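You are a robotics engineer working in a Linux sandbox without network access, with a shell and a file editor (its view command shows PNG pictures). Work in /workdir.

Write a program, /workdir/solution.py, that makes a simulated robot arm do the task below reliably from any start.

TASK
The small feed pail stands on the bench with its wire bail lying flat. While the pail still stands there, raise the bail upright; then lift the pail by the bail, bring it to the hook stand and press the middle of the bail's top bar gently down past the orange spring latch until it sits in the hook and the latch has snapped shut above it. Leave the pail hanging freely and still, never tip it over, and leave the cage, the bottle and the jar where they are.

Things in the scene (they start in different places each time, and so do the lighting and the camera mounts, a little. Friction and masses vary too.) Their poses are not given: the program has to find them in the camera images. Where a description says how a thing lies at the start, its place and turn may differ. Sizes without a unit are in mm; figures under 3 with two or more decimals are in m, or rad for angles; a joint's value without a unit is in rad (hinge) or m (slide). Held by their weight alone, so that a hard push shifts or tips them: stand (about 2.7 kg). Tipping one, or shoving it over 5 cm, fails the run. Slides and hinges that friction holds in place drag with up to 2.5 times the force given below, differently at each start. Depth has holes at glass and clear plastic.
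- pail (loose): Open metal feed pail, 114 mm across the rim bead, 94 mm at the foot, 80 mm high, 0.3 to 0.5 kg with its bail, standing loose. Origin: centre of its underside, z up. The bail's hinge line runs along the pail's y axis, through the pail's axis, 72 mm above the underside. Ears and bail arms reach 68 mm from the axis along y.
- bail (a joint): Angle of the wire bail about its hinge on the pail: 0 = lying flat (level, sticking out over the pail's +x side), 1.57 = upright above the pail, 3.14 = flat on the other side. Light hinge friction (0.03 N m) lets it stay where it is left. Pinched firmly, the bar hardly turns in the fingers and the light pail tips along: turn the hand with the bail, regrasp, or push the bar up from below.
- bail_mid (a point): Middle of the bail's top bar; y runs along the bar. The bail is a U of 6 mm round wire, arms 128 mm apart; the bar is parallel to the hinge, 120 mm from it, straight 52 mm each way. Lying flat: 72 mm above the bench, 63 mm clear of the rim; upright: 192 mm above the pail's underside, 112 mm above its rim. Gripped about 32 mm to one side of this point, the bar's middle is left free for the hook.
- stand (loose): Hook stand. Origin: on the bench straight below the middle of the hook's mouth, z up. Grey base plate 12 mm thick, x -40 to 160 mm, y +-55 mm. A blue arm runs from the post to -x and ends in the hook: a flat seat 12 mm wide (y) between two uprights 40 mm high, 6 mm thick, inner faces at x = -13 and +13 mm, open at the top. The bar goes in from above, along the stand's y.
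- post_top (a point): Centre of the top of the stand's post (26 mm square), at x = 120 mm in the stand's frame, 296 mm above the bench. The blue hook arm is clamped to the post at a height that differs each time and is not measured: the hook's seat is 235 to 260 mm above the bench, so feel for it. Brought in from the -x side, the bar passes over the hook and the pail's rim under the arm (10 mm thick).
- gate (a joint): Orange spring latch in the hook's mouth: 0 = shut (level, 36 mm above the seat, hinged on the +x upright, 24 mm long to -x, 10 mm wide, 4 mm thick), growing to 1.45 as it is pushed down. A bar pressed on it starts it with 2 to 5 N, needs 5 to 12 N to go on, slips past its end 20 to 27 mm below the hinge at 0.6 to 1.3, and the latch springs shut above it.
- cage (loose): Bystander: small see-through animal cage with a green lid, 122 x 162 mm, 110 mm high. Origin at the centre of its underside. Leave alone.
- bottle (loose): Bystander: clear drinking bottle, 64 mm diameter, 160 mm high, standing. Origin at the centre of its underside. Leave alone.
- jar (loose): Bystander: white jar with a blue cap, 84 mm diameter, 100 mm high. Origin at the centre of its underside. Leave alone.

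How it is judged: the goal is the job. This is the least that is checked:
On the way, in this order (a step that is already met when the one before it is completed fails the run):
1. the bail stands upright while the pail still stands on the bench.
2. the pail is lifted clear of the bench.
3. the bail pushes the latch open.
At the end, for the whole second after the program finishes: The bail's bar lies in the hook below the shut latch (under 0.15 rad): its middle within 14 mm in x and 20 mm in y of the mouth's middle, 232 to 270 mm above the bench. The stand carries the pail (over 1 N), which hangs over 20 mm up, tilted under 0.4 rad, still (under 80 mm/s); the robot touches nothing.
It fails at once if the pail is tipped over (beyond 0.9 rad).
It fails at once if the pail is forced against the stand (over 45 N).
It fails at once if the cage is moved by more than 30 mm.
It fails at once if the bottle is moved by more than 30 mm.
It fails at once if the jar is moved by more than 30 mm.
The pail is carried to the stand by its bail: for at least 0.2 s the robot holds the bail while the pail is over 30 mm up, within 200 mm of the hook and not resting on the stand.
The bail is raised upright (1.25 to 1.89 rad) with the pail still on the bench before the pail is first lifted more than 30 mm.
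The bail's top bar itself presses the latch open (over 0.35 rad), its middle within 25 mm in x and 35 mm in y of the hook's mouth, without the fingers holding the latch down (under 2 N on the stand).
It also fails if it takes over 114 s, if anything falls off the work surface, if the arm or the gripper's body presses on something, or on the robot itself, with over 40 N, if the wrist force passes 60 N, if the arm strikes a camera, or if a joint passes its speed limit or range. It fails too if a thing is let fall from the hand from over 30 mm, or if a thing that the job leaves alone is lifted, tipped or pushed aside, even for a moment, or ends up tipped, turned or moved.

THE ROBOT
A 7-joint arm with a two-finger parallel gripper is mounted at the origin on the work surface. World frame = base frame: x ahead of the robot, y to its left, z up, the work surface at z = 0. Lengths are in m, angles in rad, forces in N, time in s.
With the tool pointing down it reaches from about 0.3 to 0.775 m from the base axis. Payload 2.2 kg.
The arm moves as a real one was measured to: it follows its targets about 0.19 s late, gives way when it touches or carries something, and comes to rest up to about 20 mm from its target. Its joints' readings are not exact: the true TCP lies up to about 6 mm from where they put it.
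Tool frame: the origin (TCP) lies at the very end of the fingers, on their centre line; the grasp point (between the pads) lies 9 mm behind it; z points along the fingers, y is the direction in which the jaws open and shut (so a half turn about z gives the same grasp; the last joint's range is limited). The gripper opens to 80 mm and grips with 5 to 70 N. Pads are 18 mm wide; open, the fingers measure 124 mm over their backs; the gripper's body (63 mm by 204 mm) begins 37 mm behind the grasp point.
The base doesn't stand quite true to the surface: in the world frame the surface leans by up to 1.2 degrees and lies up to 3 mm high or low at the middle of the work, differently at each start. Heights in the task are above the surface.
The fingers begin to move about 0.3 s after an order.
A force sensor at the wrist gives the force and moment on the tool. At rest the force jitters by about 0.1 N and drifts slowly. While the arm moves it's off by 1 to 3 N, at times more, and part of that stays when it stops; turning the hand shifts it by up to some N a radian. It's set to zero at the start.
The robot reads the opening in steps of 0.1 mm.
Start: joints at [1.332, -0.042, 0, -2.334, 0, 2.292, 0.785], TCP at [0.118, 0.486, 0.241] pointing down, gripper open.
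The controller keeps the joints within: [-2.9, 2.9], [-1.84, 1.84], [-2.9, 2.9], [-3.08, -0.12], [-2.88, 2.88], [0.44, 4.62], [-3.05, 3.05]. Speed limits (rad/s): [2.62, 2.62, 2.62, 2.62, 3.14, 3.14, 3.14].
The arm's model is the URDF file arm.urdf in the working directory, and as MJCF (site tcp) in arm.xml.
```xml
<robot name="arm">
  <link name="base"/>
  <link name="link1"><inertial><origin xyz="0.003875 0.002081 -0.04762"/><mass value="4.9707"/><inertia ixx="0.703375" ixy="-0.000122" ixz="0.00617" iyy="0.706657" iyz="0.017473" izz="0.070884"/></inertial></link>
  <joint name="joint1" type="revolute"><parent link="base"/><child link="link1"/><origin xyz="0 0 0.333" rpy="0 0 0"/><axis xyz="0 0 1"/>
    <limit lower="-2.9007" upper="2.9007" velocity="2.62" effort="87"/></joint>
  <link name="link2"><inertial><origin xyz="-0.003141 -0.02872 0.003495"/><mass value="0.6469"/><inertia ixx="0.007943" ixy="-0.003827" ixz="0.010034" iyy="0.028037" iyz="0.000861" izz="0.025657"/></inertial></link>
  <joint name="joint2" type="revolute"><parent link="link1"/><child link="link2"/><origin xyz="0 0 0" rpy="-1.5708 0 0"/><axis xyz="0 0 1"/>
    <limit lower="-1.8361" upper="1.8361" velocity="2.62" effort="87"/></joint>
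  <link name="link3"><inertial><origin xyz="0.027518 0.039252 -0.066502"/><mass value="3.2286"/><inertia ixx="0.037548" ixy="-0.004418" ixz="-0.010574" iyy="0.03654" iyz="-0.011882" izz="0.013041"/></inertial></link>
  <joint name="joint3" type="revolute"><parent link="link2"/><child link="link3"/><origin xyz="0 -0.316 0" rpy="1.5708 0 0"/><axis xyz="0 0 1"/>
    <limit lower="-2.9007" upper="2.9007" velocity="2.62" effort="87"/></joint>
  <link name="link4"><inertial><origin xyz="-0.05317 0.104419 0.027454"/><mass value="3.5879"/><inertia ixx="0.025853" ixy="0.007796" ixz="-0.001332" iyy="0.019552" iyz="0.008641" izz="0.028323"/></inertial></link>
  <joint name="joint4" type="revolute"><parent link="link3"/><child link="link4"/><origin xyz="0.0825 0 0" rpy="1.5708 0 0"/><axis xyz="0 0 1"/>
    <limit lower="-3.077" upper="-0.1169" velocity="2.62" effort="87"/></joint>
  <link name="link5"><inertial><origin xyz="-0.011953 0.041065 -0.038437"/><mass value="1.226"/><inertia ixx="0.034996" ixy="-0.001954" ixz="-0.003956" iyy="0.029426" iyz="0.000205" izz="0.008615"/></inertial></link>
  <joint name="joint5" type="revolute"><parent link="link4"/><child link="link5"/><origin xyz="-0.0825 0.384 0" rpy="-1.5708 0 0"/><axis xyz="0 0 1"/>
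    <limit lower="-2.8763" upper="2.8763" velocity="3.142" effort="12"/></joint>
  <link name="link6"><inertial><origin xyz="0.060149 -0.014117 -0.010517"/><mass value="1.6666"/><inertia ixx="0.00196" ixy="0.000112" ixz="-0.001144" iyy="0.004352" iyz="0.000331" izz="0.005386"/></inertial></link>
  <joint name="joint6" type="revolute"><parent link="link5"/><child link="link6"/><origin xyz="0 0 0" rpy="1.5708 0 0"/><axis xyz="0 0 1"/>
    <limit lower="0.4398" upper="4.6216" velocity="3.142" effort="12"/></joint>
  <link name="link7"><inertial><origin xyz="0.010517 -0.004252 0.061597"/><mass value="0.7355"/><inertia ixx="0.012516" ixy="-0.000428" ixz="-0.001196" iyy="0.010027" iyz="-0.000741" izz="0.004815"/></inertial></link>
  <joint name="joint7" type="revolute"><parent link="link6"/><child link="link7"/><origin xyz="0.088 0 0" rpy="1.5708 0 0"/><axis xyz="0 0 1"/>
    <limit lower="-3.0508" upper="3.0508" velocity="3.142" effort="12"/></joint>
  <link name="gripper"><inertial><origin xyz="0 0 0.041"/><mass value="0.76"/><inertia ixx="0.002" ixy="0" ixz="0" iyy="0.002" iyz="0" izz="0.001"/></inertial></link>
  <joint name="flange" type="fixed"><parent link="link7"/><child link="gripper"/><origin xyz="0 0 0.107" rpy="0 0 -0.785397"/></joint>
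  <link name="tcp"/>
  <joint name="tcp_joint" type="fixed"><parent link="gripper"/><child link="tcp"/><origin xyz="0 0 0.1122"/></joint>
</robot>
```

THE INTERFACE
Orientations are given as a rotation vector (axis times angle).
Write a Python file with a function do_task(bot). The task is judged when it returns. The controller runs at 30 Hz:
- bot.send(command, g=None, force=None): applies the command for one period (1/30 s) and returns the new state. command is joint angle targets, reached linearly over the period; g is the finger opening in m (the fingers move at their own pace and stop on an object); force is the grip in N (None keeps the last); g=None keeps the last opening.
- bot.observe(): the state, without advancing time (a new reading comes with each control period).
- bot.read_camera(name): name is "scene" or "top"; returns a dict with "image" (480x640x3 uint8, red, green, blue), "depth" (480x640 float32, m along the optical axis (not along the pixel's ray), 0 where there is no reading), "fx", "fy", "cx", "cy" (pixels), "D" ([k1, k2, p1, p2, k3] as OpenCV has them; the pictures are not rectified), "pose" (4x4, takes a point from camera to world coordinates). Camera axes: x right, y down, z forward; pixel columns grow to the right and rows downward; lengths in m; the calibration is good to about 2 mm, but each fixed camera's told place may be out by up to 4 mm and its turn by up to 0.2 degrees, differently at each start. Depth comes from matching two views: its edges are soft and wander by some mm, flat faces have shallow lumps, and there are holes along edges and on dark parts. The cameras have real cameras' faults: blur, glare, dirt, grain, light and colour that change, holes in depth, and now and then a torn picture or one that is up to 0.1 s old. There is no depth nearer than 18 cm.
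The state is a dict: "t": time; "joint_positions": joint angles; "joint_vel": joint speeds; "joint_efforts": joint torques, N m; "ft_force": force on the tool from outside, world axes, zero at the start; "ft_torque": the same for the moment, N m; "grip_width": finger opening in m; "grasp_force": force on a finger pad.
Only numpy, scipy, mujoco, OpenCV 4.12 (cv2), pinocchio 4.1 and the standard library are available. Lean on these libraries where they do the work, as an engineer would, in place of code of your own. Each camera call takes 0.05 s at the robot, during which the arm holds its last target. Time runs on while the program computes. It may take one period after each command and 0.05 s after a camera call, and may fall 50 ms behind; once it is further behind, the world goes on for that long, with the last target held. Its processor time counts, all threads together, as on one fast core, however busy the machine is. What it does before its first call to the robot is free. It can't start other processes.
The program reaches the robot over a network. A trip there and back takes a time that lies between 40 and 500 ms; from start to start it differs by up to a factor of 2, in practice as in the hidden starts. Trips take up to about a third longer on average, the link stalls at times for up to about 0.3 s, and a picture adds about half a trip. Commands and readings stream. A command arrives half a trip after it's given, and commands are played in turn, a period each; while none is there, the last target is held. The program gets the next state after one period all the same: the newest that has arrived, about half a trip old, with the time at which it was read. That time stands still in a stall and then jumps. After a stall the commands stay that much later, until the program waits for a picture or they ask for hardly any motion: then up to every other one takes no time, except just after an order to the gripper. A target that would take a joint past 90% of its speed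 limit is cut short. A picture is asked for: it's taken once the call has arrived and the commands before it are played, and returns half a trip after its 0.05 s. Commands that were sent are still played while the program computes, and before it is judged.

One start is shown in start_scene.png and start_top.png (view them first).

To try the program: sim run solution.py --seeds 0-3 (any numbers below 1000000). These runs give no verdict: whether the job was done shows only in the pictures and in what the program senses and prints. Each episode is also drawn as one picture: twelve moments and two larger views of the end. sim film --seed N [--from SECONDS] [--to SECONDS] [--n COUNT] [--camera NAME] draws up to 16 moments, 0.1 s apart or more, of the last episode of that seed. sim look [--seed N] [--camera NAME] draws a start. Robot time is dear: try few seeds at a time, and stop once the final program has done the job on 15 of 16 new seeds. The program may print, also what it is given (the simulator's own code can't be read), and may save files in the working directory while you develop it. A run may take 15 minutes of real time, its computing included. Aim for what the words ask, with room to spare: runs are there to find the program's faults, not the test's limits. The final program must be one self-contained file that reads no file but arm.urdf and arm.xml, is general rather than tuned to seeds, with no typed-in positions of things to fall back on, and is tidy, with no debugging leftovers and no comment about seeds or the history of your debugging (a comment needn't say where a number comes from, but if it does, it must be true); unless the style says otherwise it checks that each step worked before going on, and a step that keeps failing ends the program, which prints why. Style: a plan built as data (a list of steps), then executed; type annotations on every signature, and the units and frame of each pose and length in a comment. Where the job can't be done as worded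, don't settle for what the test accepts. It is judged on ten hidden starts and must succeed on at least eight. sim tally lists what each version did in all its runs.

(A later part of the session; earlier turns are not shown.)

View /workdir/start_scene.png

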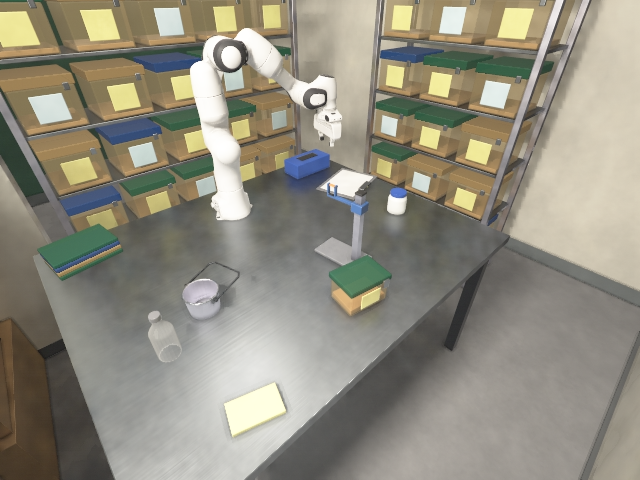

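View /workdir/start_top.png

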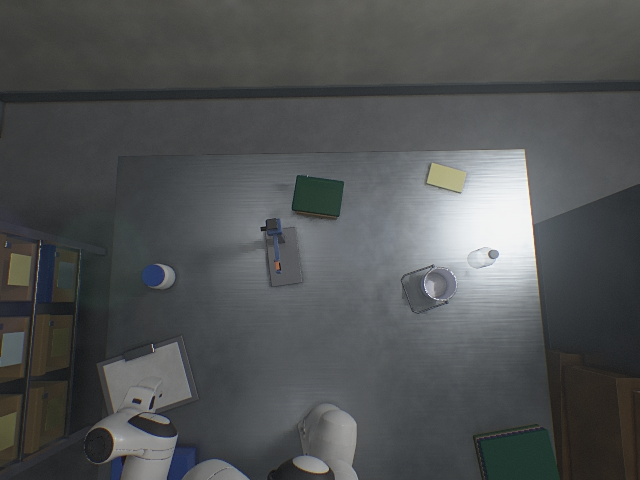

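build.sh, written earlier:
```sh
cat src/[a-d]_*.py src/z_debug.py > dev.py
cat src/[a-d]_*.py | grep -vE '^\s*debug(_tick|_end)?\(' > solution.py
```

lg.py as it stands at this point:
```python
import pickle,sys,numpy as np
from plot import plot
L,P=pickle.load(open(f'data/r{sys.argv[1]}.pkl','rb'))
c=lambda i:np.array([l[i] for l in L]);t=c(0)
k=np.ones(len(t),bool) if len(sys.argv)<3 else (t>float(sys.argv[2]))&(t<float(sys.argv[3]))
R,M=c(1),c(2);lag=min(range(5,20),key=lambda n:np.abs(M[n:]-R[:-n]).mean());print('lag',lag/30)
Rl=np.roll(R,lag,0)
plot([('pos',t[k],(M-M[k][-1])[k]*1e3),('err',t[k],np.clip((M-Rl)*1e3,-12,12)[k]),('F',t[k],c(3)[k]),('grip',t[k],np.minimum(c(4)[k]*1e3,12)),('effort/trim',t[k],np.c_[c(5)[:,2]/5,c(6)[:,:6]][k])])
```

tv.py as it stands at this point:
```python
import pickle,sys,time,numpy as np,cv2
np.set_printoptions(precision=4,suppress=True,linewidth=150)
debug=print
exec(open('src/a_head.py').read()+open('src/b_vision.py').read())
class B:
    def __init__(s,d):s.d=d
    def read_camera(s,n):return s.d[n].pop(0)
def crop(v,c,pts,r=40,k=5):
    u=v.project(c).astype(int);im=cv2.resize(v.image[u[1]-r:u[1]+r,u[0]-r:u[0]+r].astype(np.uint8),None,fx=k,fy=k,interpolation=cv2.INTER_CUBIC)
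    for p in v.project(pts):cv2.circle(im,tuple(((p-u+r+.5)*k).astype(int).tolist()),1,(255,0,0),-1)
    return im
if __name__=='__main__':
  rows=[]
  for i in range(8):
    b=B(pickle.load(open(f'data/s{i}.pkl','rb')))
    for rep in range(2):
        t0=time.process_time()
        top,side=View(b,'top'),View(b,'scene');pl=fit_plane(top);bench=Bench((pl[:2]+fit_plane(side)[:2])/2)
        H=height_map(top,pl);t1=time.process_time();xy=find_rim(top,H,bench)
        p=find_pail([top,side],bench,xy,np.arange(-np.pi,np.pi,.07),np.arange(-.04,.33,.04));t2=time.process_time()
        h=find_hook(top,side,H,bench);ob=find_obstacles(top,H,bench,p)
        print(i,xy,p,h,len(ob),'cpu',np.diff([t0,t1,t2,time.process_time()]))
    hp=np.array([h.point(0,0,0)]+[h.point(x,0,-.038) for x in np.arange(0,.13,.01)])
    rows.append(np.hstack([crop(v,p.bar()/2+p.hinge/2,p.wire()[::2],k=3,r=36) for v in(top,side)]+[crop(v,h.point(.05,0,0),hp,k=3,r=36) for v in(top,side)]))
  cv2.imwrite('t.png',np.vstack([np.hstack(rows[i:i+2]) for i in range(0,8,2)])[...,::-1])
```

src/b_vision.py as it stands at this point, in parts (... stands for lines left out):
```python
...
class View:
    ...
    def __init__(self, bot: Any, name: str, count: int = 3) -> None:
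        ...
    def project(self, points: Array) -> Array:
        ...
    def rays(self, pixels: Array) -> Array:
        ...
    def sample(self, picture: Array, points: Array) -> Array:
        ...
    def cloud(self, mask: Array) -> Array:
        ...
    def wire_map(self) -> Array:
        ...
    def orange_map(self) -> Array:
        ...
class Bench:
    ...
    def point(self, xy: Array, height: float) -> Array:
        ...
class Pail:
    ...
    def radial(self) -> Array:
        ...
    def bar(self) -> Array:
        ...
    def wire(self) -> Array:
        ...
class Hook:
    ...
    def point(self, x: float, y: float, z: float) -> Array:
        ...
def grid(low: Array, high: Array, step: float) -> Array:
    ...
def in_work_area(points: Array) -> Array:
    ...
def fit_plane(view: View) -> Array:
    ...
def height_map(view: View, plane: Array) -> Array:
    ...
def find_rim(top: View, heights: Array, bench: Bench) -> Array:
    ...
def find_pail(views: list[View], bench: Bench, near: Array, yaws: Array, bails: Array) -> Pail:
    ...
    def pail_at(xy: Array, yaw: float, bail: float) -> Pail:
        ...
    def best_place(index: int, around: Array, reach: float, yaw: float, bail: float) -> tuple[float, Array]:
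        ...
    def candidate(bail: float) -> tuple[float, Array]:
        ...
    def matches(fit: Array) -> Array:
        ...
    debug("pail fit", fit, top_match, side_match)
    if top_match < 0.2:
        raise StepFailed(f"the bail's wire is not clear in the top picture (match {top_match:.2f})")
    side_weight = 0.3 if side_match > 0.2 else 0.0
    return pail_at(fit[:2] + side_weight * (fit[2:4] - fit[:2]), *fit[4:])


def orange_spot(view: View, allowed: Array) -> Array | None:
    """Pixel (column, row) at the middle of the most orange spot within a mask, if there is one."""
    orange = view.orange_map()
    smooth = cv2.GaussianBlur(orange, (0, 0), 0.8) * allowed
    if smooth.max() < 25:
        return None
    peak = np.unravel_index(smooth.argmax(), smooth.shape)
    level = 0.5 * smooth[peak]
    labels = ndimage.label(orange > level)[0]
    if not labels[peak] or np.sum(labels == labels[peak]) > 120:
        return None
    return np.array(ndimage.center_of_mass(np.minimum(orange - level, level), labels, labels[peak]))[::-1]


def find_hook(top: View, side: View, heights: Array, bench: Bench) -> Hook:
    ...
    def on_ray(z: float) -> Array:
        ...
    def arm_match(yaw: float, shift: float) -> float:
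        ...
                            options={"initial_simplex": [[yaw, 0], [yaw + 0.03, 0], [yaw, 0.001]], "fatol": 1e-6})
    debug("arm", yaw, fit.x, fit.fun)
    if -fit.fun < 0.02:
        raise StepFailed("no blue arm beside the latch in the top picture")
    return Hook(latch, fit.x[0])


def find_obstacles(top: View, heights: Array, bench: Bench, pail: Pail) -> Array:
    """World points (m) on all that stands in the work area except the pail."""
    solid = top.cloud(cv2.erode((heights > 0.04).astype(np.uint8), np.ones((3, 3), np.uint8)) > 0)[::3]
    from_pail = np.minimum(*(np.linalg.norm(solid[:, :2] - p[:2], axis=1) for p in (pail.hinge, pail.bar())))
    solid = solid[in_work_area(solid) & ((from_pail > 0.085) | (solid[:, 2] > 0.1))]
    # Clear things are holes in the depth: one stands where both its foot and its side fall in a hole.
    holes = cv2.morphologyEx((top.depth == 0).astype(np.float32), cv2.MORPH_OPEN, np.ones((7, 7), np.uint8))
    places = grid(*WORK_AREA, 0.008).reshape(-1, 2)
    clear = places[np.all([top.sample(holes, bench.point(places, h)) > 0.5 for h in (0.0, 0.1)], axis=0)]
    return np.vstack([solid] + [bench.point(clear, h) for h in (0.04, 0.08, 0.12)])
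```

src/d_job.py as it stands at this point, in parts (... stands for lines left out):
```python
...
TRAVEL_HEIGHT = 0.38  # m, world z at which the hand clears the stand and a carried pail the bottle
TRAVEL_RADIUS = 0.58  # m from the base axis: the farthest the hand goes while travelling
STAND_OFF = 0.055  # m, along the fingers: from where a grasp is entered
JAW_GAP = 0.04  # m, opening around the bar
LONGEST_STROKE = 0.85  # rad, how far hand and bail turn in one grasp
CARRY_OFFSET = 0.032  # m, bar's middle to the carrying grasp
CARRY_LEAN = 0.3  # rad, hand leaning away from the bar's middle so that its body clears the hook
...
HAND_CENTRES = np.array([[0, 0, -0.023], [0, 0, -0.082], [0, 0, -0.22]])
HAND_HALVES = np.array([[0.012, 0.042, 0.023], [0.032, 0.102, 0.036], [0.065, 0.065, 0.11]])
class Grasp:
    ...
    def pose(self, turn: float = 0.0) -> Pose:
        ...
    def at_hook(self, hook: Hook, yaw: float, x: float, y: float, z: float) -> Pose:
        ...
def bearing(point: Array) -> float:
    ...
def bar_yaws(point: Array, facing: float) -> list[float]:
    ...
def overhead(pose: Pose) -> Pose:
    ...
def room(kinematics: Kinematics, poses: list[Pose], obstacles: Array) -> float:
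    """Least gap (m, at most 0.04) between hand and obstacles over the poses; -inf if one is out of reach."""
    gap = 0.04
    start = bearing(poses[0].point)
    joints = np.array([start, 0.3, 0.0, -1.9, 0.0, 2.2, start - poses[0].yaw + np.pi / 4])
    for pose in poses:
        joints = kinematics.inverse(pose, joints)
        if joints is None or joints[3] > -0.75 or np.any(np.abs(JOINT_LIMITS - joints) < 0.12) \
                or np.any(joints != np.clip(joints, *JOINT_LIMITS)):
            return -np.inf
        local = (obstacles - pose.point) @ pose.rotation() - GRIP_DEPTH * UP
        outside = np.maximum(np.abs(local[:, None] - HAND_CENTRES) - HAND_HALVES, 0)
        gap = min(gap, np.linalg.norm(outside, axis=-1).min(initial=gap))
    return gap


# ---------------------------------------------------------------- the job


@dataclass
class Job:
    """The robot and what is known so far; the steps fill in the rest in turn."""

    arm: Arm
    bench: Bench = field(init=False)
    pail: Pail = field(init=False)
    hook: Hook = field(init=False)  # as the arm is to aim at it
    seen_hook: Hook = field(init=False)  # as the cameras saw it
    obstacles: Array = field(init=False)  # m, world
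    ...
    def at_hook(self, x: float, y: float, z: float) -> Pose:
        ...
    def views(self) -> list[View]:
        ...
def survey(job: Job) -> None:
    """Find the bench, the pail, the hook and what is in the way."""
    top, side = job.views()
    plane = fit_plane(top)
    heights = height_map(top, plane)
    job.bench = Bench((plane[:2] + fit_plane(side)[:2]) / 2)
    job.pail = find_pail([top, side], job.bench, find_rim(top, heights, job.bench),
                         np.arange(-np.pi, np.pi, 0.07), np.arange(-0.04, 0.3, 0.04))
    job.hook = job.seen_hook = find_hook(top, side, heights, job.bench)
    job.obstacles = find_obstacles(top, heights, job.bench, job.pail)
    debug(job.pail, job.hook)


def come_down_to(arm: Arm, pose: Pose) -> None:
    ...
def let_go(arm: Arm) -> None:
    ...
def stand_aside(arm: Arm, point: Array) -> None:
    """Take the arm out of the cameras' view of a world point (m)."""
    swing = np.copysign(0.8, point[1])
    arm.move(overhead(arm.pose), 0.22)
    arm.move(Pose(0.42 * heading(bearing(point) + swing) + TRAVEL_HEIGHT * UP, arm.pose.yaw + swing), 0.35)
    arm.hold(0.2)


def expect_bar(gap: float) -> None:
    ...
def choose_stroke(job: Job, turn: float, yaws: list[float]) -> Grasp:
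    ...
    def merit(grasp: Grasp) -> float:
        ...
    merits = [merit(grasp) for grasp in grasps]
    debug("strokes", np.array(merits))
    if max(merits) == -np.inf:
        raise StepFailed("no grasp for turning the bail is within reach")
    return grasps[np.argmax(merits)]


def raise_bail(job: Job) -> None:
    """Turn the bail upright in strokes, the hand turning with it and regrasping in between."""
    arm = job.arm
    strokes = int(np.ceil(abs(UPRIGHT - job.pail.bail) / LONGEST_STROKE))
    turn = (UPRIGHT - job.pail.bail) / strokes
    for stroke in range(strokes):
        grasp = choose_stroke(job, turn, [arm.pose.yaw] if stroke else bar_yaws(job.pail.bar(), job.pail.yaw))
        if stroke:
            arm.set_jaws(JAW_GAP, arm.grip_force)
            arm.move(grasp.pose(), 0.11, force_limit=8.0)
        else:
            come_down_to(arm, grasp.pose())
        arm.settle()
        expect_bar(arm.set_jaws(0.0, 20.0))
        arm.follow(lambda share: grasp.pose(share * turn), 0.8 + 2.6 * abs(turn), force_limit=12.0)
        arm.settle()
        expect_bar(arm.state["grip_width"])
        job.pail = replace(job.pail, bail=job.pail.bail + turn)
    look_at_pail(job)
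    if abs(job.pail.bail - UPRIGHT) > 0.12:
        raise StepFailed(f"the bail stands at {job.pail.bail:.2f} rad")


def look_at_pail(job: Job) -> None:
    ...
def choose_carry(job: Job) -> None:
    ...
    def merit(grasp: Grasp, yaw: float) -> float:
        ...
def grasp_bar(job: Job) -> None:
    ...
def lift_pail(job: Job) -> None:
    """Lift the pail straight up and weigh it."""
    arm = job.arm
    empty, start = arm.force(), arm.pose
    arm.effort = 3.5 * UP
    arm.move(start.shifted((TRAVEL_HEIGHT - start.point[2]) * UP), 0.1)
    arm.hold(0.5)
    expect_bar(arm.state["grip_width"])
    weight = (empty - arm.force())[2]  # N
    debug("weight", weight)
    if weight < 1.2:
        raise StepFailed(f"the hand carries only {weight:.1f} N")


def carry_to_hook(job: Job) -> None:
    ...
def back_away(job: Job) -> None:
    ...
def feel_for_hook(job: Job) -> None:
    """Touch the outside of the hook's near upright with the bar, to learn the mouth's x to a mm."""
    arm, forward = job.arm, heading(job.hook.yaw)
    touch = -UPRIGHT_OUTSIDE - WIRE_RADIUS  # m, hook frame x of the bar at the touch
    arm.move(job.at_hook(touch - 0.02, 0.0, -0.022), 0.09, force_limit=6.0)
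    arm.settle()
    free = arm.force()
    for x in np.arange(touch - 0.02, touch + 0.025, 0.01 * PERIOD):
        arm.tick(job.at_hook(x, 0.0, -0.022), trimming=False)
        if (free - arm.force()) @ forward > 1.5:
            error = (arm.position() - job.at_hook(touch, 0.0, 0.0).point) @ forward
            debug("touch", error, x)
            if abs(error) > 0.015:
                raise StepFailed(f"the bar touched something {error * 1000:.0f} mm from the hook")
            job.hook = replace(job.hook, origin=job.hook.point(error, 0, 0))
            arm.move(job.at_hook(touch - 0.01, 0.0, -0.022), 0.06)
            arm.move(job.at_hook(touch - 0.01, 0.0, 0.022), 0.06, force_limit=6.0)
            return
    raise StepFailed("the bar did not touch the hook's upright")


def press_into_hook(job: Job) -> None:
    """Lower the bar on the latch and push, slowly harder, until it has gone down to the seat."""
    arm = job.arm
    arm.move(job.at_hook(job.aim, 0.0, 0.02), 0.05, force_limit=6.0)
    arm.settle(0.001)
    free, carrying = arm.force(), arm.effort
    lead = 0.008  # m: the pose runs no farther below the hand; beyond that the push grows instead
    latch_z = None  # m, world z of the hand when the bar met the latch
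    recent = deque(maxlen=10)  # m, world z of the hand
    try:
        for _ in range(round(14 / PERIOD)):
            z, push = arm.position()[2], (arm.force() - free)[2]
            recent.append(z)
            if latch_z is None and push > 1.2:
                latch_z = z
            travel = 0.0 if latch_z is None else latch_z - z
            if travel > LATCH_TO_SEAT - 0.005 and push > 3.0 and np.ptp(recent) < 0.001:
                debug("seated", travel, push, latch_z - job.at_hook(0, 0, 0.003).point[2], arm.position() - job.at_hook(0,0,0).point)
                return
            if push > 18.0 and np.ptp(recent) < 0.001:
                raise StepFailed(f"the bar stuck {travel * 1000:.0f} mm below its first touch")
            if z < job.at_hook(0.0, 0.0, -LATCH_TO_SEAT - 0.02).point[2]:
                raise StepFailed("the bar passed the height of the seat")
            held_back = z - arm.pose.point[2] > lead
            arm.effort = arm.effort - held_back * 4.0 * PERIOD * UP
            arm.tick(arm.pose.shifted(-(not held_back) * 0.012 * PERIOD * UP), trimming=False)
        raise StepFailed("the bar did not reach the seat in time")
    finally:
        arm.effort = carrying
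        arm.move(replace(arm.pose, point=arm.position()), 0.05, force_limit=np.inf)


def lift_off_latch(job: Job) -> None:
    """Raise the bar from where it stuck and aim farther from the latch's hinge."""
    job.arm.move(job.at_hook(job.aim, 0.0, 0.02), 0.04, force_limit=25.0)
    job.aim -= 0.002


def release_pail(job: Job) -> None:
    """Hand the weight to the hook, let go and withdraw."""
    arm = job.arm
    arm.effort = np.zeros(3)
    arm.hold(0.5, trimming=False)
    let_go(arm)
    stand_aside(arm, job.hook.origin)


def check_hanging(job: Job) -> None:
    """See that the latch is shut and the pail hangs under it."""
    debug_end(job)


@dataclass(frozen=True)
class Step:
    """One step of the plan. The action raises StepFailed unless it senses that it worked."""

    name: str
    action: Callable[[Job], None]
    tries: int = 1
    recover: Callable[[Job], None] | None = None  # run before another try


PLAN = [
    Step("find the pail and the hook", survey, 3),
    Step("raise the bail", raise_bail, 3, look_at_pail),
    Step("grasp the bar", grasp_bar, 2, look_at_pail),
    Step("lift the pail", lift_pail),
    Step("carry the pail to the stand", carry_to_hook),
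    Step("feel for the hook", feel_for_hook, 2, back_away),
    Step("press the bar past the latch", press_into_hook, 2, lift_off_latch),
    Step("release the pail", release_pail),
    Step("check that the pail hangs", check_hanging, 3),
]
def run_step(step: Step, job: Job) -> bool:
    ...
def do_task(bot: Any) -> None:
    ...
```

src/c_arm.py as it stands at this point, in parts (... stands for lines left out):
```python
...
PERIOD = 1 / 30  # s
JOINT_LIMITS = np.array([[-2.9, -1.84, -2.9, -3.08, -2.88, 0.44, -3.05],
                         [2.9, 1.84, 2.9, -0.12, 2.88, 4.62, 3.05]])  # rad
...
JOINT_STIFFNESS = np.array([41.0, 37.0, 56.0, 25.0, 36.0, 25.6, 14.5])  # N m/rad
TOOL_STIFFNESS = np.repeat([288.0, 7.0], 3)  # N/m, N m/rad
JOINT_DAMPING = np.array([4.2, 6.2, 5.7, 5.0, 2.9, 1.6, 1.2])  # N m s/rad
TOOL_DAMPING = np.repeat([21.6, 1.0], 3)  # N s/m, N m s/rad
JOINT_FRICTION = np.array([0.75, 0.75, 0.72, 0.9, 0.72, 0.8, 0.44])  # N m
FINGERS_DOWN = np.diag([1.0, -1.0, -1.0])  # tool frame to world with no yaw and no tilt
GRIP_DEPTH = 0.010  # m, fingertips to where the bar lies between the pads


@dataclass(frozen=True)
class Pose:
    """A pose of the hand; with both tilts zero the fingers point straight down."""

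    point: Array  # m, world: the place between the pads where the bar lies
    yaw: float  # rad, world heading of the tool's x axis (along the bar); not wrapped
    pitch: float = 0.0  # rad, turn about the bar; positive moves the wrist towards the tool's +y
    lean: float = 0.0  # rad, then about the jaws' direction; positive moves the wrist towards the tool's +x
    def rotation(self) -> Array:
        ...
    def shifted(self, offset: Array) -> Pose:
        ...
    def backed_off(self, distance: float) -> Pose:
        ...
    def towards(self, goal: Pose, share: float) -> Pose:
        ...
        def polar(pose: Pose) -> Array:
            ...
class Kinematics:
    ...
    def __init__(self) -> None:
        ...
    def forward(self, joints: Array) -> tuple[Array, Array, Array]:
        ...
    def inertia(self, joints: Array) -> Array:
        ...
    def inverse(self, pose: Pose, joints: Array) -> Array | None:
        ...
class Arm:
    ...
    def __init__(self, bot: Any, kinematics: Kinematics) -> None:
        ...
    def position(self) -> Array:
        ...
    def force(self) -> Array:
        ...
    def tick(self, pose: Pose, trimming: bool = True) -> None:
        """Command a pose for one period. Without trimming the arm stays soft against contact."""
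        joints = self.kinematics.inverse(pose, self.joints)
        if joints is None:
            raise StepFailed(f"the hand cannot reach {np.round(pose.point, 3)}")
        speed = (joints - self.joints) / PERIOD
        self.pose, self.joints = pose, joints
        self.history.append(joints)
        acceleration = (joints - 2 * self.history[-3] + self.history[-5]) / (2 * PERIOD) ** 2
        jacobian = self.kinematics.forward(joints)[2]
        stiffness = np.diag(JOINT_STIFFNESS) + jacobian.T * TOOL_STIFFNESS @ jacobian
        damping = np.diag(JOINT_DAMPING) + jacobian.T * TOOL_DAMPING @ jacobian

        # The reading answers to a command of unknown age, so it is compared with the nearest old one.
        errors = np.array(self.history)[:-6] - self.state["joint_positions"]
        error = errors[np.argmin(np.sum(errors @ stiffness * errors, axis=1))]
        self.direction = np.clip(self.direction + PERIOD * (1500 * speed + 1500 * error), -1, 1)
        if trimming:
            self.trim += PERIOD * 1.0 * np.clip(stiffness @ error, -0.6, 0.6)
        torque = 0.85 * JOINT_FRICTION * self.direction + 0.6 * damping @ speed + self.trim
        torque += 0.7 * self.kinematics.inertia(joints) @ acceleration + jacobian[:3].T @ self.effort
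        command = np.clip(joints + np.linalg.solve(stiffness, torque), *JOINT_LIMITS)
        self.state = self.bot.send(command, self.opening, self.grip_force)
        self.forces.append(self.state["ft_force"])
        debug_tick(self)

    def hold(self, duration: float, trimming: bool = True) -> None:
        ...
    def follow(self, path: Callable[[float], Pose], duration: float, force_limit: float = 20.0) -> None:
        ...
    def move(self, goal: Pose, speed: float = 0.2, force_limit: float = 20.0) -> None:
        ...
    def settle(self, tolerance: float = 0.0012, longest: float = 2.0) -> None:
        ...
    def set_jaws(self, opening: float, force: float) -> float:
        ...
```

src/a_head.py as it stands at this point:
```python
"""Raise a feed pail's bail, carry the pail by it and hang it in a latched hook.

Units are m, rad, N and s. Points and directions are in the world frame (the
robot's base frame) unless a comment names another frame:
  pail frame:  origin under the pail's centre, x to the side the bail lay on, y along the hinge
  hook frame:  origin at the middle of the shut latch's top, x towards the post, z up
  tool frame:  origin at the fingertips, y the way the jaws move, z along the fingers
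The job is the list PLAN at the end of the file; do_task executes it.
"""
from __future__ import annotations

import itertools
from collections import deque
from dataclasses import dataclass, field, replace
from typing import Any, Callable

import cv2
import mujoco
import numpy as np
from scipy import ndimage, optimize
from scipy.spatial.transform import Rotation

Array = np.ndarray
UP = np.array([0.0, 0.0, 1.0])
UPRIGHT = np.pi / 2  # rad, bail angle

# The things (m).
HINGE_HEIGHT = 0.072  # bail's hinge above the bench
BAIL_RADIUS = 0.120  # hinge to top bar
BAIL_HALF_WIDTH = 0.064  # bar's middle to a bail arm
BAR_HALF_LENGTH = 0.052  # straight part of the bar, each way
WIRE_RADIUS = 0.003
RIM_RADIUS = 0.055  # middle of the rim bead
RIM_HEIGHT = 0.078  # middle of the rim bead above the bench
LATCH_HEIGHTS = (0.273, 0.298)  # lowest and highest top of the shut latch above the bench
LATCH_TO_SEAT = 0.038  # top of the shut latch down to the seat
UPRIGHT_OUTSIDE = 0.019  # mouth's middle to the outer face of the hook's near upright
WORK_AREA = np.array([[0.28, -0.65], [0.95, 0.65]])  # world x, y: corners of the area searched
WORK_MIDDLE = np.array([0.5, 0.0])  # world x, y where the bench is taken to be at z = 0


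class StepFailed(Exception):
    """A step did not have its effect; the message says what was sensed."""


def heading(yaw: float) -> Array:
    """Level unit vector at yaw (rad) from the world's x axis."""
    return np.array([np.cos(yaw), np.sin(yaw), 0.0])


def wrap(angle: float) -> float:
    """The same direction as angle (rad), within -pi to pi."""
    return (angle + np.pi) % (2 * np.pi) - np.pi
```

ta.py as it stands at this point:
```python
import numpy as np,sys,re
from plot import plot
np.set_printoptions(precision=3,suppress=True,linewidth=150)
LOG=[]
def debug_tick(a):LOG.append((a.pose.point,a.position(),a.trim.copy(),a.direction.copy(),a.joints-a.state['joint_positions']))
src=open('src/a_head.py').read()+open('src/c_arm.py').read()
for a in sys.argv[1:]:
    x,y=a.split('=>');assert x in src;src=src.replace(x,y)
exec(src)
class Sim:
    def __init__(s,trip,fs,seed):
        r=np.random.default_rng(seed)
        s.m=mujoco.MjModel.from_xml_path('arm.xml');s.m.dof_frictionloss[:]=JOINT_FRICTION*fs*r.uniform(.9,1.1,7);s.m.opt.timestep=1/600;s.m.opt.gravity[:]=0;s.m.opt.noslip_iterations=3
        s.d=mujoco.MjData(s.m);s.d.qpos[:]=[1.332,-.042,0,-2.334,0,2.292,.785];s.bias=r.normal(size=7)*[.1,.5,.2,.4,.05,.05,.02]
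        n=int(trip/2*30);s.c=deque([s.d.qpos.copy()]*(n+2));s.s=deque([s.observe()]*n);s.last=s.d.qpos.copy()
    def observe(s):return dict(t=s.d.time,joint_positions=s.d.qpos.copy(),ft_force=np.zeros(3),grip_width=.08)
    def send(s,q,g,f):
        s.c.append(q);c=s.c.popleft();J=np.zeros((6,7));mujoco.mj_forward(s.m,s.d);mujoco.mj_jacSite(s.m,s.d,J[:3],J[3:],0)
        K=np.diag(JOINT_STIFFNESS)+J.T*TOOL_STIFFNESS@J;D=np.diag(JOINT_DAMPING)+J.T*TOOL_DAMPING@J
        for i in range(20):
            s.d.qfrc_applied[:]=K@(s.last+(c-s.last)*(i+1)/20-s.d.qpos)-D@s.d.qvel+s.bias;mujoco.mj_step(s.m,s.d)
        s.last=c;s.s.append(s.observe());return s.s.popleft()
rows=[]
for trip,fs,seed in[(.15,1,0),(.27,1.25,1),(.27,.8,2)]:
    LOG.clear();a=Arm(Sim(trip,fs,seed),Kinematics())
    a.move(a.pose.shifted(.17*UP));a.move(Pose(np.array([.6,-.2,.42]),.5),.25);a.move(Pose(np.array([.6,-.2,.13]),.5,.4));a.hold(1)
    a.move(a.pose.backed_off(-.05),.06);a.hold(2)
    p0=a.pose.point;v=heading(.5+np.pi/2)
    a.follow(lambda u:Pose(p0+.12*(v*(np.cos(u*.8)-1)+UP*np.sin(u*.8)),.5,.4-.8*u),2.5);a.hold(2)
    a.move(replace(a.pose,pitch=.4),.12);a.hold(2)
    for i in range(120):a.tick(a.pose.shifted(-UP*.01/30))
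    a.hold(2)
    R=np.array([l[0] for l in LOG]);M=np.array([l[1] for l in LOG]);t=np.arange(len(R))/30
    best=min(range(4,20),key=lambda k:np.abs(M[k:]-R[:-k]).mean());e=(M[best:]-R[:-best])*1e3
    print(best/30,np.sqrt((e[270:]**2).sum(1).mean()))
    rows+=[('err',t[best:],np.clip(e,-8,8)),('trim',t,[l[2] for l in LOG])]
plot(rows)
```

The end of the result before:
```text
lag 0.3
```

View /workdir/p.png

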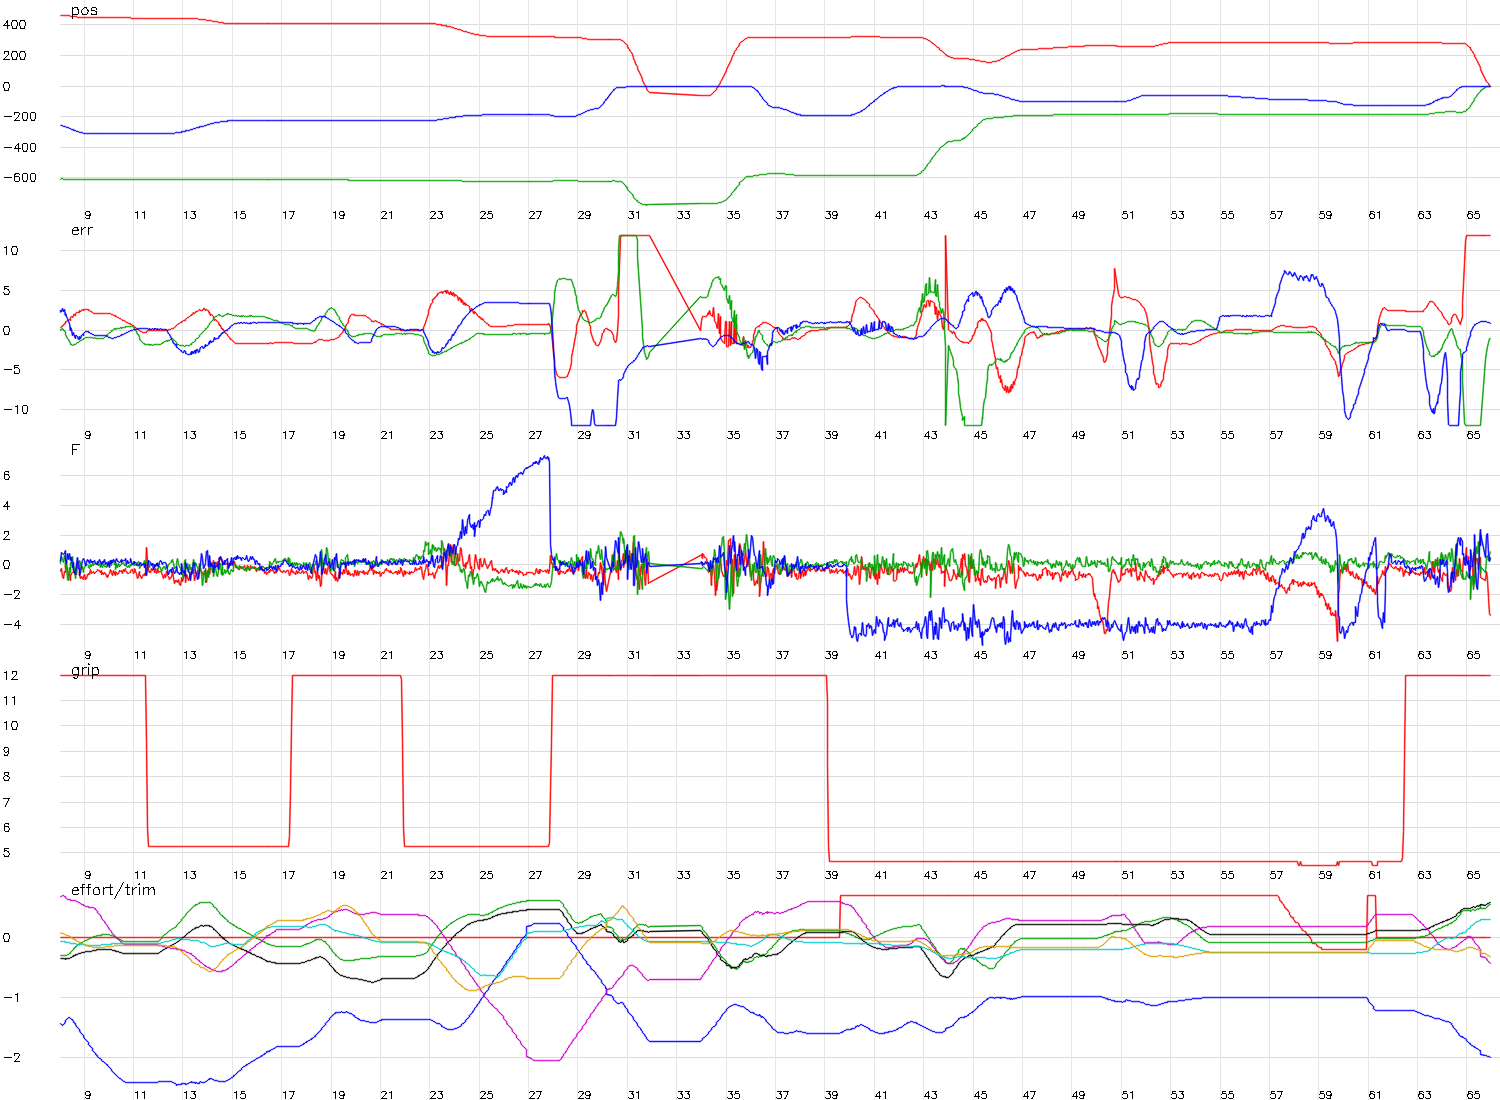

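```bash
cd /workdir; cat > ve.py <<'E'
from tv import *
L,P=pickle.load(open(f'data/r{sys.argv[1]}.pkl','rb'))
class One:
    def __init__(s,f):s.f=dict(f,depth=f['depth'].astype(np.float32))
    def read_camera(s,n):return s.f
c=np.array(eval(sys.argv[2]))
ims={'top':[],'scene':[]}
for n,t,f in P[12:]:
    v=View(One(f),n,1);im=crop(v,c-[0,0,.1],np.zeros((0,3)),r=44,k=4);cv2.putText(im,'%.2f'%t,(5,15),0,.5,(255,0,0));ims[n].append(im)
cv2.imwrite('t.png',np.vstack([np.hstack(ims[n][:5]) for n in ims])[...,::-1])
E
python ve.py 0.37838 "[.493,.162,.3]"; sim film --seed 0 --from 60.5 --to 65 --n 16 --camera scene
```

View /workdir/t.png

```text
picture: /workdir/pics/part_0_0.png
```

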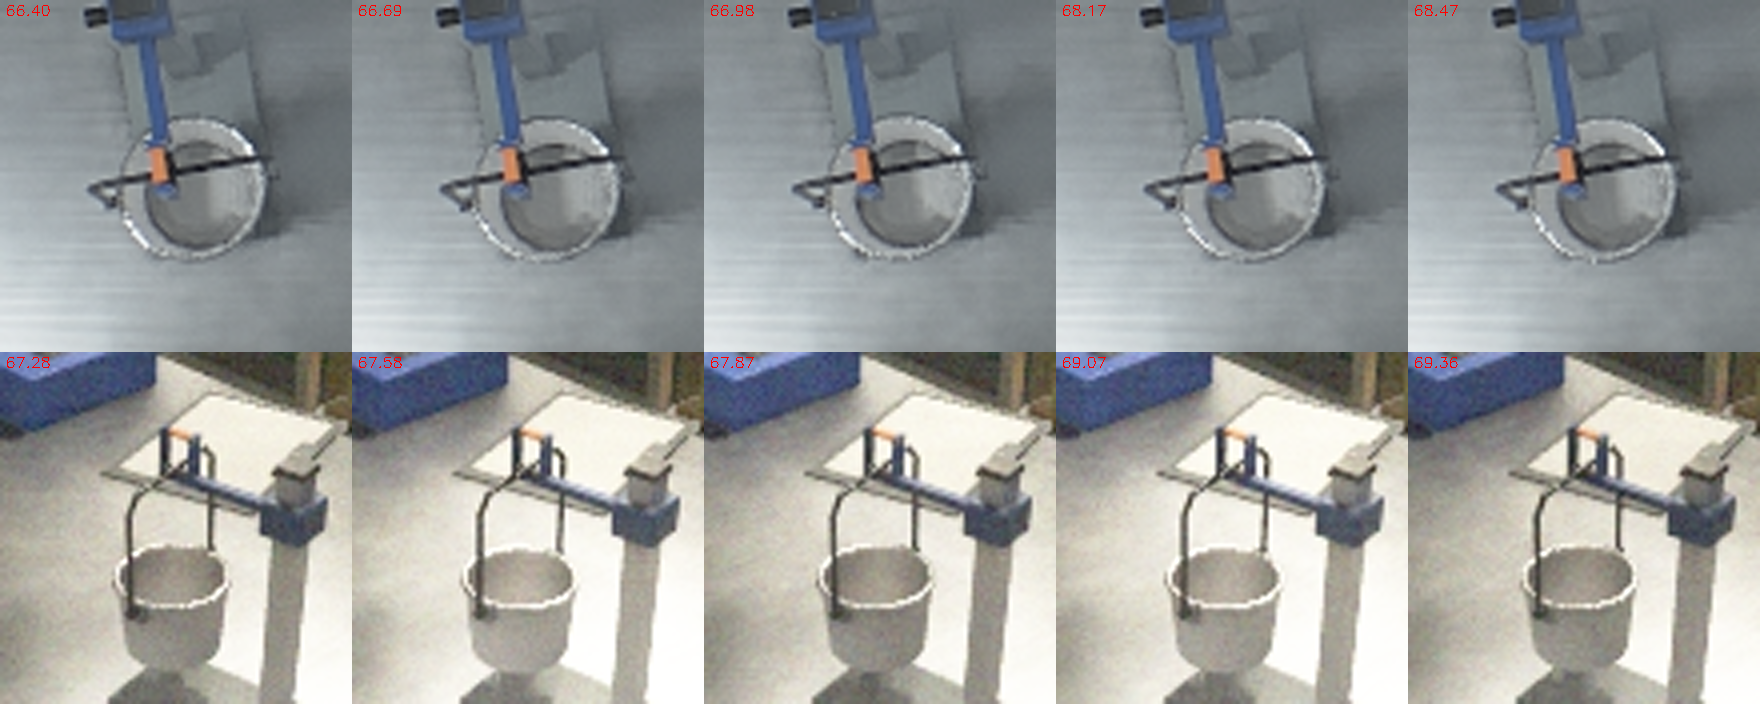

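```bash
cd /workdir; python - <<'E'
s=open('src/b_vision.py').read()
s=s.replace('''def orange_spot(''','''def fit_rim(top: View, guess: Array) -> tuple[Array, float]:
    """Centre (m, world) of the pail's bright rim near a guess, at its height, and the rim's contrast."""
    brightness = np.log(top.image.mean(axis=2) + 8)
    ridge = cv2.morphologyEx(brightness, cv2.MORPH_TOPHAT, np.ones((5, 5), np.uint8))
    ridge = cv2.GaussianBlur(np.tanh(ridge / 0.5), (0, 0), 0.8)
    circle = RIM_RADIUS * np.array([heading(angle) for angle in np.arange(0, 2 * np.pi, 0.1)])
    centre = guess
    for reach, step in ((0.024, 0.002), (0.002, 0.00025)):
        shifts = grid(np.full(2, -reach), np.full(2, reach), step).reshape(-1, 2)
        centres = centre + np.c_[shifts, np.zeros(len(shifts))]
        scores = top.sample(ridge, centres[:, None] + circle).mean(axis=1)
        centre = centres[scores.argmax()]
    return centre, scores.max()


def orange_spot(''')
open('src/b_vision.py','w').write(s)

s=open('src/d_job.py').read()
s=s.replace('''        arm.follow(lambda share: grasp.pose(share * turn), 0.8 + 2.6 * abs(turn), force_limit=12.0)
        arm.settle()
        expect_bar(arm.state["grip_width"])
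        job.pail = replace(job.pail, bail=job.pail.bail + turn)
''','''        job.pail = turn_bail(arm, grasp, turn)
''')
s=s.replace('''def raise_bail(''','''def turn_bail(arm: Arm, grasp: Grasp, turn: float) -> Pail:
    """Turn the held bail by an angle (rad), yielding up or down so that the pail only rests on the bench."""
    free, rise = arm.force(), 0.0  # N world; m by which the hinge is found higher than thought

    def path(share: float) -> Pose:
        nonlocal rise
        pressing = (arm.force() - free)[2]  # N, down on the pail
        excess = pressing - np.clip(pressing, -1.2, 1.0)
        rise = np.clip(rise + 0.002 * excess * PERIOD, -0.008, 0.008)
        return grasp.pose(share * turn).shifted(rise * UP)

    arm.follow(path, 0.8 + 2.6 * abs(turn), force_limit=12.0)
    arm.follow(lambda _: path(1.0), 0.5, force_limit=12.0)
    expect_bar(arm.state["grip_width"])
    debug("stroke", grasp.tilt, turn, rise, arm.force() - free)
    return Pail(grasp.pail.hinge + rise * UP, grasp.pail.yaw, grasp.pail.bail + turn)


def raise_bail(''')
s=s.replace("0.01 * PERIOD):","0.007 * PERIOD):").replace("@ forward > 1.5","@ forward > 1.2").replace("touch - 0.02,","touch - 0.016,")
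s=s.replace("arm.move(job.at_hook(touch - 0.01, 0.0, -0.022), 0.06)","arm.move(job.at_hook(touch - 0.008, 0.0, -0.022), 0.1)").replace("touch - 0.01, 0.0, 0.022","touch - 0.008, 0.0, 0.022")
a=s.index("    free, carrying = arm.force()");b=s.index("@dataclass(frozen=True)\nclass Step")
s=s[:a]+'''    free = arm.force()
    lead = 0.008  # m: the pose runs no farther below the hand; beyond that the push grows instead
    latch_z = None  # m, world z of the hand when the bar met the latch
    recent = deque(maxlen=10)  # m, world z of the hand
    problem = "the bar did not reach the seat in time"
    for _ in range(round(12 / PERIOD)):
        z, push = arm.position()[2], (arm.force() - free)[2]
        recent.append(z)
        if latch_z is None and push > 1.2:
            latch_z = z
        travel = 0.0 if latch_z is None else latch_z - z
        stopped = np.ptp(recent) < 0.001
        if stopped and push > 3.0 and travel > LATCH_TO_SEAT - 0.005:
            debug("seated", travel, push, latch_z - job.at_hook(0, 0, 0.003).point[2], arm.position() - job.at_hook(0,0,0).point)
            ease_off(arm, 0.0)
            return
        if stopped and push > 18.0:
            problem = f"the bar stuck {travel * 1000:.0f} mm below its first touch"
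            break
        if z < job.at_hook(0.0, 0.0, -LATCH_TO_SEAT - 0.02).point[2]:
            problem = "the bar passed the height of the seat"
            break
        if z - arm.pose.point[2] > lead:
            arm.effort = arm.effort - 4.0 * PERIOD * UP
            arm.tick(arm.pose, trimming=False)
        else:
            arm.tick(arm.pose.shifted(-0.012 * PERIOD * UP), trimming=False)
    ease_off(arm, PAIL_WEIGHT)
    raise StepFailed(problem)


def ease_off(arm: Arm, load: float) -> None:
    """Stop pushing and rest where the hand is, bearing a load (N)."""
    start, effort = arm.pose, arm.effort
    here = replace(start, point=arm.position())
    for share in np.linspace(0, 1, 15):
        arm.effort = effort + share * (load * UP - effort)
        arm.tick(start.towards(here, share), trimming=False)


def lift_off_latch(job: Job) -> None:
    """Raise the bar from where it stuck and aim farther from the latch's hinge."""
    job.arm.move(job.at_hook(job.aim, 0.0, 0.02), 0.04, force_limit=12.0)
    job.aim -= 0.002


def release_pail(job: Job) -> None:
    """Let go of the bar and withdraw."""
    let_go(job.arm)
    stand_aside(job.arm, job.hook.origin)


def check_hanging(job: Job) -> None:
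    """See from above that the latch is shut and the pail hangs under it, nearly still."""
    hook = job.seen_hook
    views = [View(job.arm.bot, "top", count=1) for _ in range(5)]
    below = hook.point(0, 0, WIRE_RADIUS - LATCH_TO_SEAT - BAIL_RADIUS - HINGE_HEIGHT + RIM_HEIGHT)
    rims, contrasts = (np.array(values) for values in zip(*(fit_rim(view, below) for view in views)))
    latch_tip = np.array([hook.point(x, 0, 0) for x in (-0.008, -0.006, -0.004)])
    orange = np.median([view.sample(view.orange_map(), latch_tip).mean() for view in views])
    offset = np.linalg.norm(np.median(rims, axis=0) - below)  # m
    swing = np.ptp(rims, axis=0).max() / 2  # m, amplitude at the rim
    debug("hang", orange, job.latch_orange, contrasts.min(), (rims - below)[:, :2].T * 1000)
    if orange < 0.5 * job.latch_orange:
        raise StepFailed("the latch does not look shut")
    if np.median(contrasts) < 0.1 or offset > 0.022:
        raise StepFailed("the pail is not seen under the hook")
    if swing > 0.004:
        raise StepFailed(f"the pail swings {swing * 1000:.0f} mm each way")


def wait_for_rest(job: Job) -> None:
    """Give a swing time to die down."""
    job.arm.hold(2.0)


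'''+s[b:]
s=s.replace('''    latch_tip = np.array([hook.point(x, 0, 0) for x in (-0.008, -0.006, -0.004)])
    orange = np.median([view.sample(view.orange_map(), latch_tip).mean() for view in views])
''','''    orange = np.median([latch_tip_colour(view, hook) for view in views])
''')
s=s.replace("    job.obstacles = find","    job.latch_orange = latch_tip_colour(top, job.hook)\n    job.obstacles = find")
s=s.replace("    obstacles: Array = field","    latch_orange: float = field(init=False)  # grey levels: how orange the shut latch's tip looked\n    obstacles: Array = field")
s=s.replace("arm.effort = 3.5 * UP","arm.effort = PAIL_WEIGHT * UP").replace("check_hanging, 3)","check_hanging, 4, wait_for_rest)")
s=s.replace("    arm.hold(0.2)\n","    arm.hold(0.3)\n")
open('src/d_job.py','w').write(s)
s=open('src/b_vision.py').read()
s=s.replace('''def find_obstacles(''','''def latch_tip_colour(top: View, hook: Hook) -> float:
    """How orange (grey levels) the strip across the shut latch's free end is; an open latch leaves it bare."""
    tip = np.array([[hook.point(x, y, 0) for x in (-0.008, -0.006, -0.004)] for y in np.arange(-0.008, 0.009, 0.002)])
    return top.sample(top.orange_map(), tip).mean(axis=1).max()


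def find_obstacles(''')
open('src/b_vision.py','w').write(s)
s=open('src/a_head.py').read()
s=s.replace("LATCH_HEIGHTS =","PAIL_WEIGHT = 3.9  # N, middle of its range\nLATCH_HEIGHTS =").replace("# The things (m).","# The things; lengths in m.")
open('src/a_head.py','w').write(s)
s=open('src/c_arm.py').read()
s=s.replace("0.6 * damping","0.8 * damping").replace("0.7 * self.kin","0.9 * self.kin").replace("PERIOD * 1.0 *","PERIOD * 0.8 *")
open('src/c_arm.py','w').write(s)
E
cat > sw.py <<'E'
from tv import *
L,P=pickle.load(open(f'data/r{sys.argv[1]}.pkl','rb'))
class One:
    def __init__(s,f):s.f=dict(f,depth=f['depth'].astype(np.float32))
    def read_camera(s,n):return s.f
for n,t,f in P[12:]:
    if n=='top':print(t,fit_rim(View(One(f),n,1),np.array([.493,.162,.3-.149])))
E
python sw.py 0.37838; sh build.sh; sim run dev.py --seeds 1-3
```

```text
66.4 (array([0.4945, 0.165 , 0.151 ]), np.float32(0.25242668))
66.6917 (array([0.4935, 0.163 , 0.151 ]), np.float32(0.23764916))
66.9833 (array([0.4952, 0.1625, 0.151 ]), np.float32(0.26328024))
68.175 (array([0.4943, 0.1628, 0.151 ]), np.float32(0.26674023))
68.475 (array([0.494, 0.163, 0.151]), np.float32(0.25195193))
68.7667 (array([0.495, 0.165, 0.151]), np.float32(0.24598749))
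69.9583 (array([0.4937, 0.1628, 0.151 ]), np.float32(0.25184104))
70.2417 (array([0.4943, 0.1643, 0.151 ]), np.float32(0.25405484))
70.5417 (array([0.4948, 0.1625, 0.151 ]), np.float32(0.25574067))
seed 1: ran (60.28 s, 0.55 s of it while the program computed)
  peaks (forces smoothed over 0.04 s; joint_speed as a share of its limit): {'wrist_N': 5.14, 'joint_speed': 0.38}
  printed:
    -- find the pail and the hook 0.0
    rim 0.9015 0.2541
    pail fit [0.5088 0.1219 0.5132 0.1125 1.6881 0.0438] 0.5263 0.3572
    latch [ 0.5653 -0.1502  0.2795] [ 0.562  -0.1549  0.2797] 0.2715 0.2966
    arm -0.0416 [-0.0397  0.    ] -0.1273
    Pail(hinge=array([0.5101, 0.1191, 0.0721]), yaw=1.6881065701147426, bail=0.043789081193868006) Hook(origin=array([ 0.564 , -0.1521,  0.2796]), yaw=-0.03965543765622791)
    -- raise the bail 0.0
    strokes [  -inf 0.0342 0.038  0.0342 0.0304 0.0312 0.035  0.0388 0.035  0.0312]
    stroke 0.3818 0.7635 -0.0014 [ 0.2858 -1.2112 -1.956 ]
    strokes [0.0313 0.0351 0.0389 0.0351 0.0312]
    stroke 0.3818 0.7635 0.0008 [ 1.0377 -0.6339  0.7773]
    pail fit [0.5079 0.1192 0.5136 0.1111 1.705  1.4732] 0.4778 0.4825
    -- grasp the bar 24.4583
    carry [0.0318 0.0255 0.0356 0.0349 0.0318 0.0255 0.0356 0.0349]
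    -- lift the pail 31.6417
    weight 5.218
    -- carry the pail to the stand 34.3417
    -- feel for the hook 37.4083
    touch 0.008 -0.0102
    -- press the bar past the latch 45.175
    seated 0.0386 3.2007 0.0081 [-0.0058  0.0008 -0.0275]
    -- release the pail 53.075
    -- check that the pail hangs 57.5083
    hang 67.2905 69.3714 0.2715 [[ 3.5  -2.25 -4.    3.25  0.  ]
     [ 7.    7.25 14.    8.75  6.75]]
    The pail hangs in the hook.
    log 0.38663
seed 2: ran (76.78 s, 1.26 s of it while the program computed)
  peaks (forces smoothed over 0.04 s; joint_speed as a share of its limit): {'wrist_N': 5.66, 'joint_speed': 0.69}
  printed:
    -- find the pail and the hook 0.0
    rim 0.9615 0.3401
    pail fit [ 0.595  -0.38    0.5917 -0.3785  2.727   0.0801] 0.5866 0.4299
    latch [0.4346 0.3256 0.3027] [0.4322 0.323  0.3018] 0.2779 0.3028
    arm -0.3416 [-0.3605  0.0021] -0.1299
    Pail(hinge=array([ 0.594 , -0.3795,  0.0665]), yaw=2.7270304584095957, bail=0.08009101183079881) Hook(origin=array([0.4337, 0.3246, 0.3023]), yaw=-0.36045586394135865)
    -- raise the bail 0.0
    strokes [  -inf 0.0341 0.0378 0.0341 0.0304   -inf 0.0353 0.039  0.0353   -inf]
    stroke 0.3727 0.7454 -0.0007 [-0.5351  0.1692 -0.8449]
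    strokes [  -inf   -inf   -inf 0.0353   -inf]
    stroke 0.559 0.7454 -0.0031 [-0.3905  0.2021 -2.1547]
    pail fit [ 0.5931 -0.3773  0.5898 -0.3765  2.729   1.5946] 0.5564 0.5159
    -- grasp the bar 29.6
    carry [0.0289 0.0383 0.0289 0.0383]
    -- lift the pail 37.6917
    weight 4.1891
    -- carry the pail to the stand 40.4583
    -- feel for the hook 45.55
    touch 0.0014 -0.0156
    -- press the bar past the latch 53.3167
    seated 0.0385 3.2176 -0.0039 [-0.0037 -0.0005 -0.0394]
    -- release the pail 61.9583
    -- check that the pail hangs 66.1917
    hang 52.3673 51.0302 0.2617 [[ -4.25 -10.25  -6.5    4.5   -6.  ]
     [  1.25  -2.    -2.75  -8.75  -2.  ]]
    check that the pail hangs, try 1 of 4: the pail swings 7 mm each way
    hang 53.3578 51.0302 0.2777 [[ -4.   -10.5   -4.    -0.25  -6.5 ]
     [ -1.25  -2.5   -2.75   3.5   -1.  ]]
    check that the pail hangs, try 2 of 4: the pail swings 5 mm each way
    hang 53.6052 51.0302 0.2757 [[-3.25 -0.5  -3.5  -6.5  -4.25]
     [-1.75  3.25  0.    0.75  3.25]]
    The pail hangs in the hook.
    log 0.36748
seed 3: ran (61.64 s, 0.87 s of it while the program computed)
  peaks (forces smoothed over 0.04 s; joint_speed as a share of its limit): {'wrist_N': 5.5, 'joint_speed': 0.32}
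  printed:
    -- find the pail and the hook 0.0
    rim 0.9337 0.2866
    pail fit [0.5603 0.0703 0.5631 0.0684 1.2724 0.1335] 0.5627 0.326
    latch [ 0.432  -0.3438  0.2733] [ 0.433  -0.3418  0.2728] 0.2704 0.2954
    arm -0.2416 [-0.275   0.0018] -0.1477
    Pail(hinge=array([0.5611, 0.0698, 0.0734]), yaw=1.2724309702057952, bail=0.13349033525778742) Hook(origin=array([ 0.4324, -0.343 ,  0.2731]), yaw=-0.27502136508865827)
    -- raise the bail 0.0
    strokes [0.0311 0.0347 0.0383 0.0347 0.0311 0.0314 0.035  0.0386 0.035  0.0314]
    stroke 0.3593 0.7187 -0.0 [-0.0142 -0.5459 -1.2516]
    strokes [0.0315 0.0351 0.0386 0.035  0.0314]
    stroke 0.3593 0.7187 -0.0007 [ 0.4532 -0.0751 -2.032 ]
    pail fit [0.5584 0.0696 0.5644 0.0656 1.2639 1.5666] 0.5253 0.4402
    -- grasp the bar 24.8167
    carry [0.0323 0.026  0.0352 0.0353 0.0323 0.026  0.0352 0.0353]
    -- lift the pail 32.6167
    weight 4.1866
    -- carry the pail to the stand 35.2833
    -- feel for the hook 38.75
    touch 0.0007 -0.0182
    -- press the bar past the latch 46.2833
    seated 0.0385 3.0079 0.0051 [-0.0044  0.0027 -0.0305]
    -- release the pail 54.5167
    -- check that the pail hangs 58.8167
    hang 63.2342 62.7989 0.3089 [[ 0.25 -1.5   1.25  0.5  -1.75]
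     [ 4.25  4.    3.5   3.75  4.  ]]
    The pail hangs in the hook.
    log 0.35733
seed 1 drawn, picture: /workdir/pics/film_13_1.png
seed 2 drawn, picture: /workdir/pics/film_13_2.png
seed 3 drawn, picture: /workdir/pics/film_13_3.png
3 run
```

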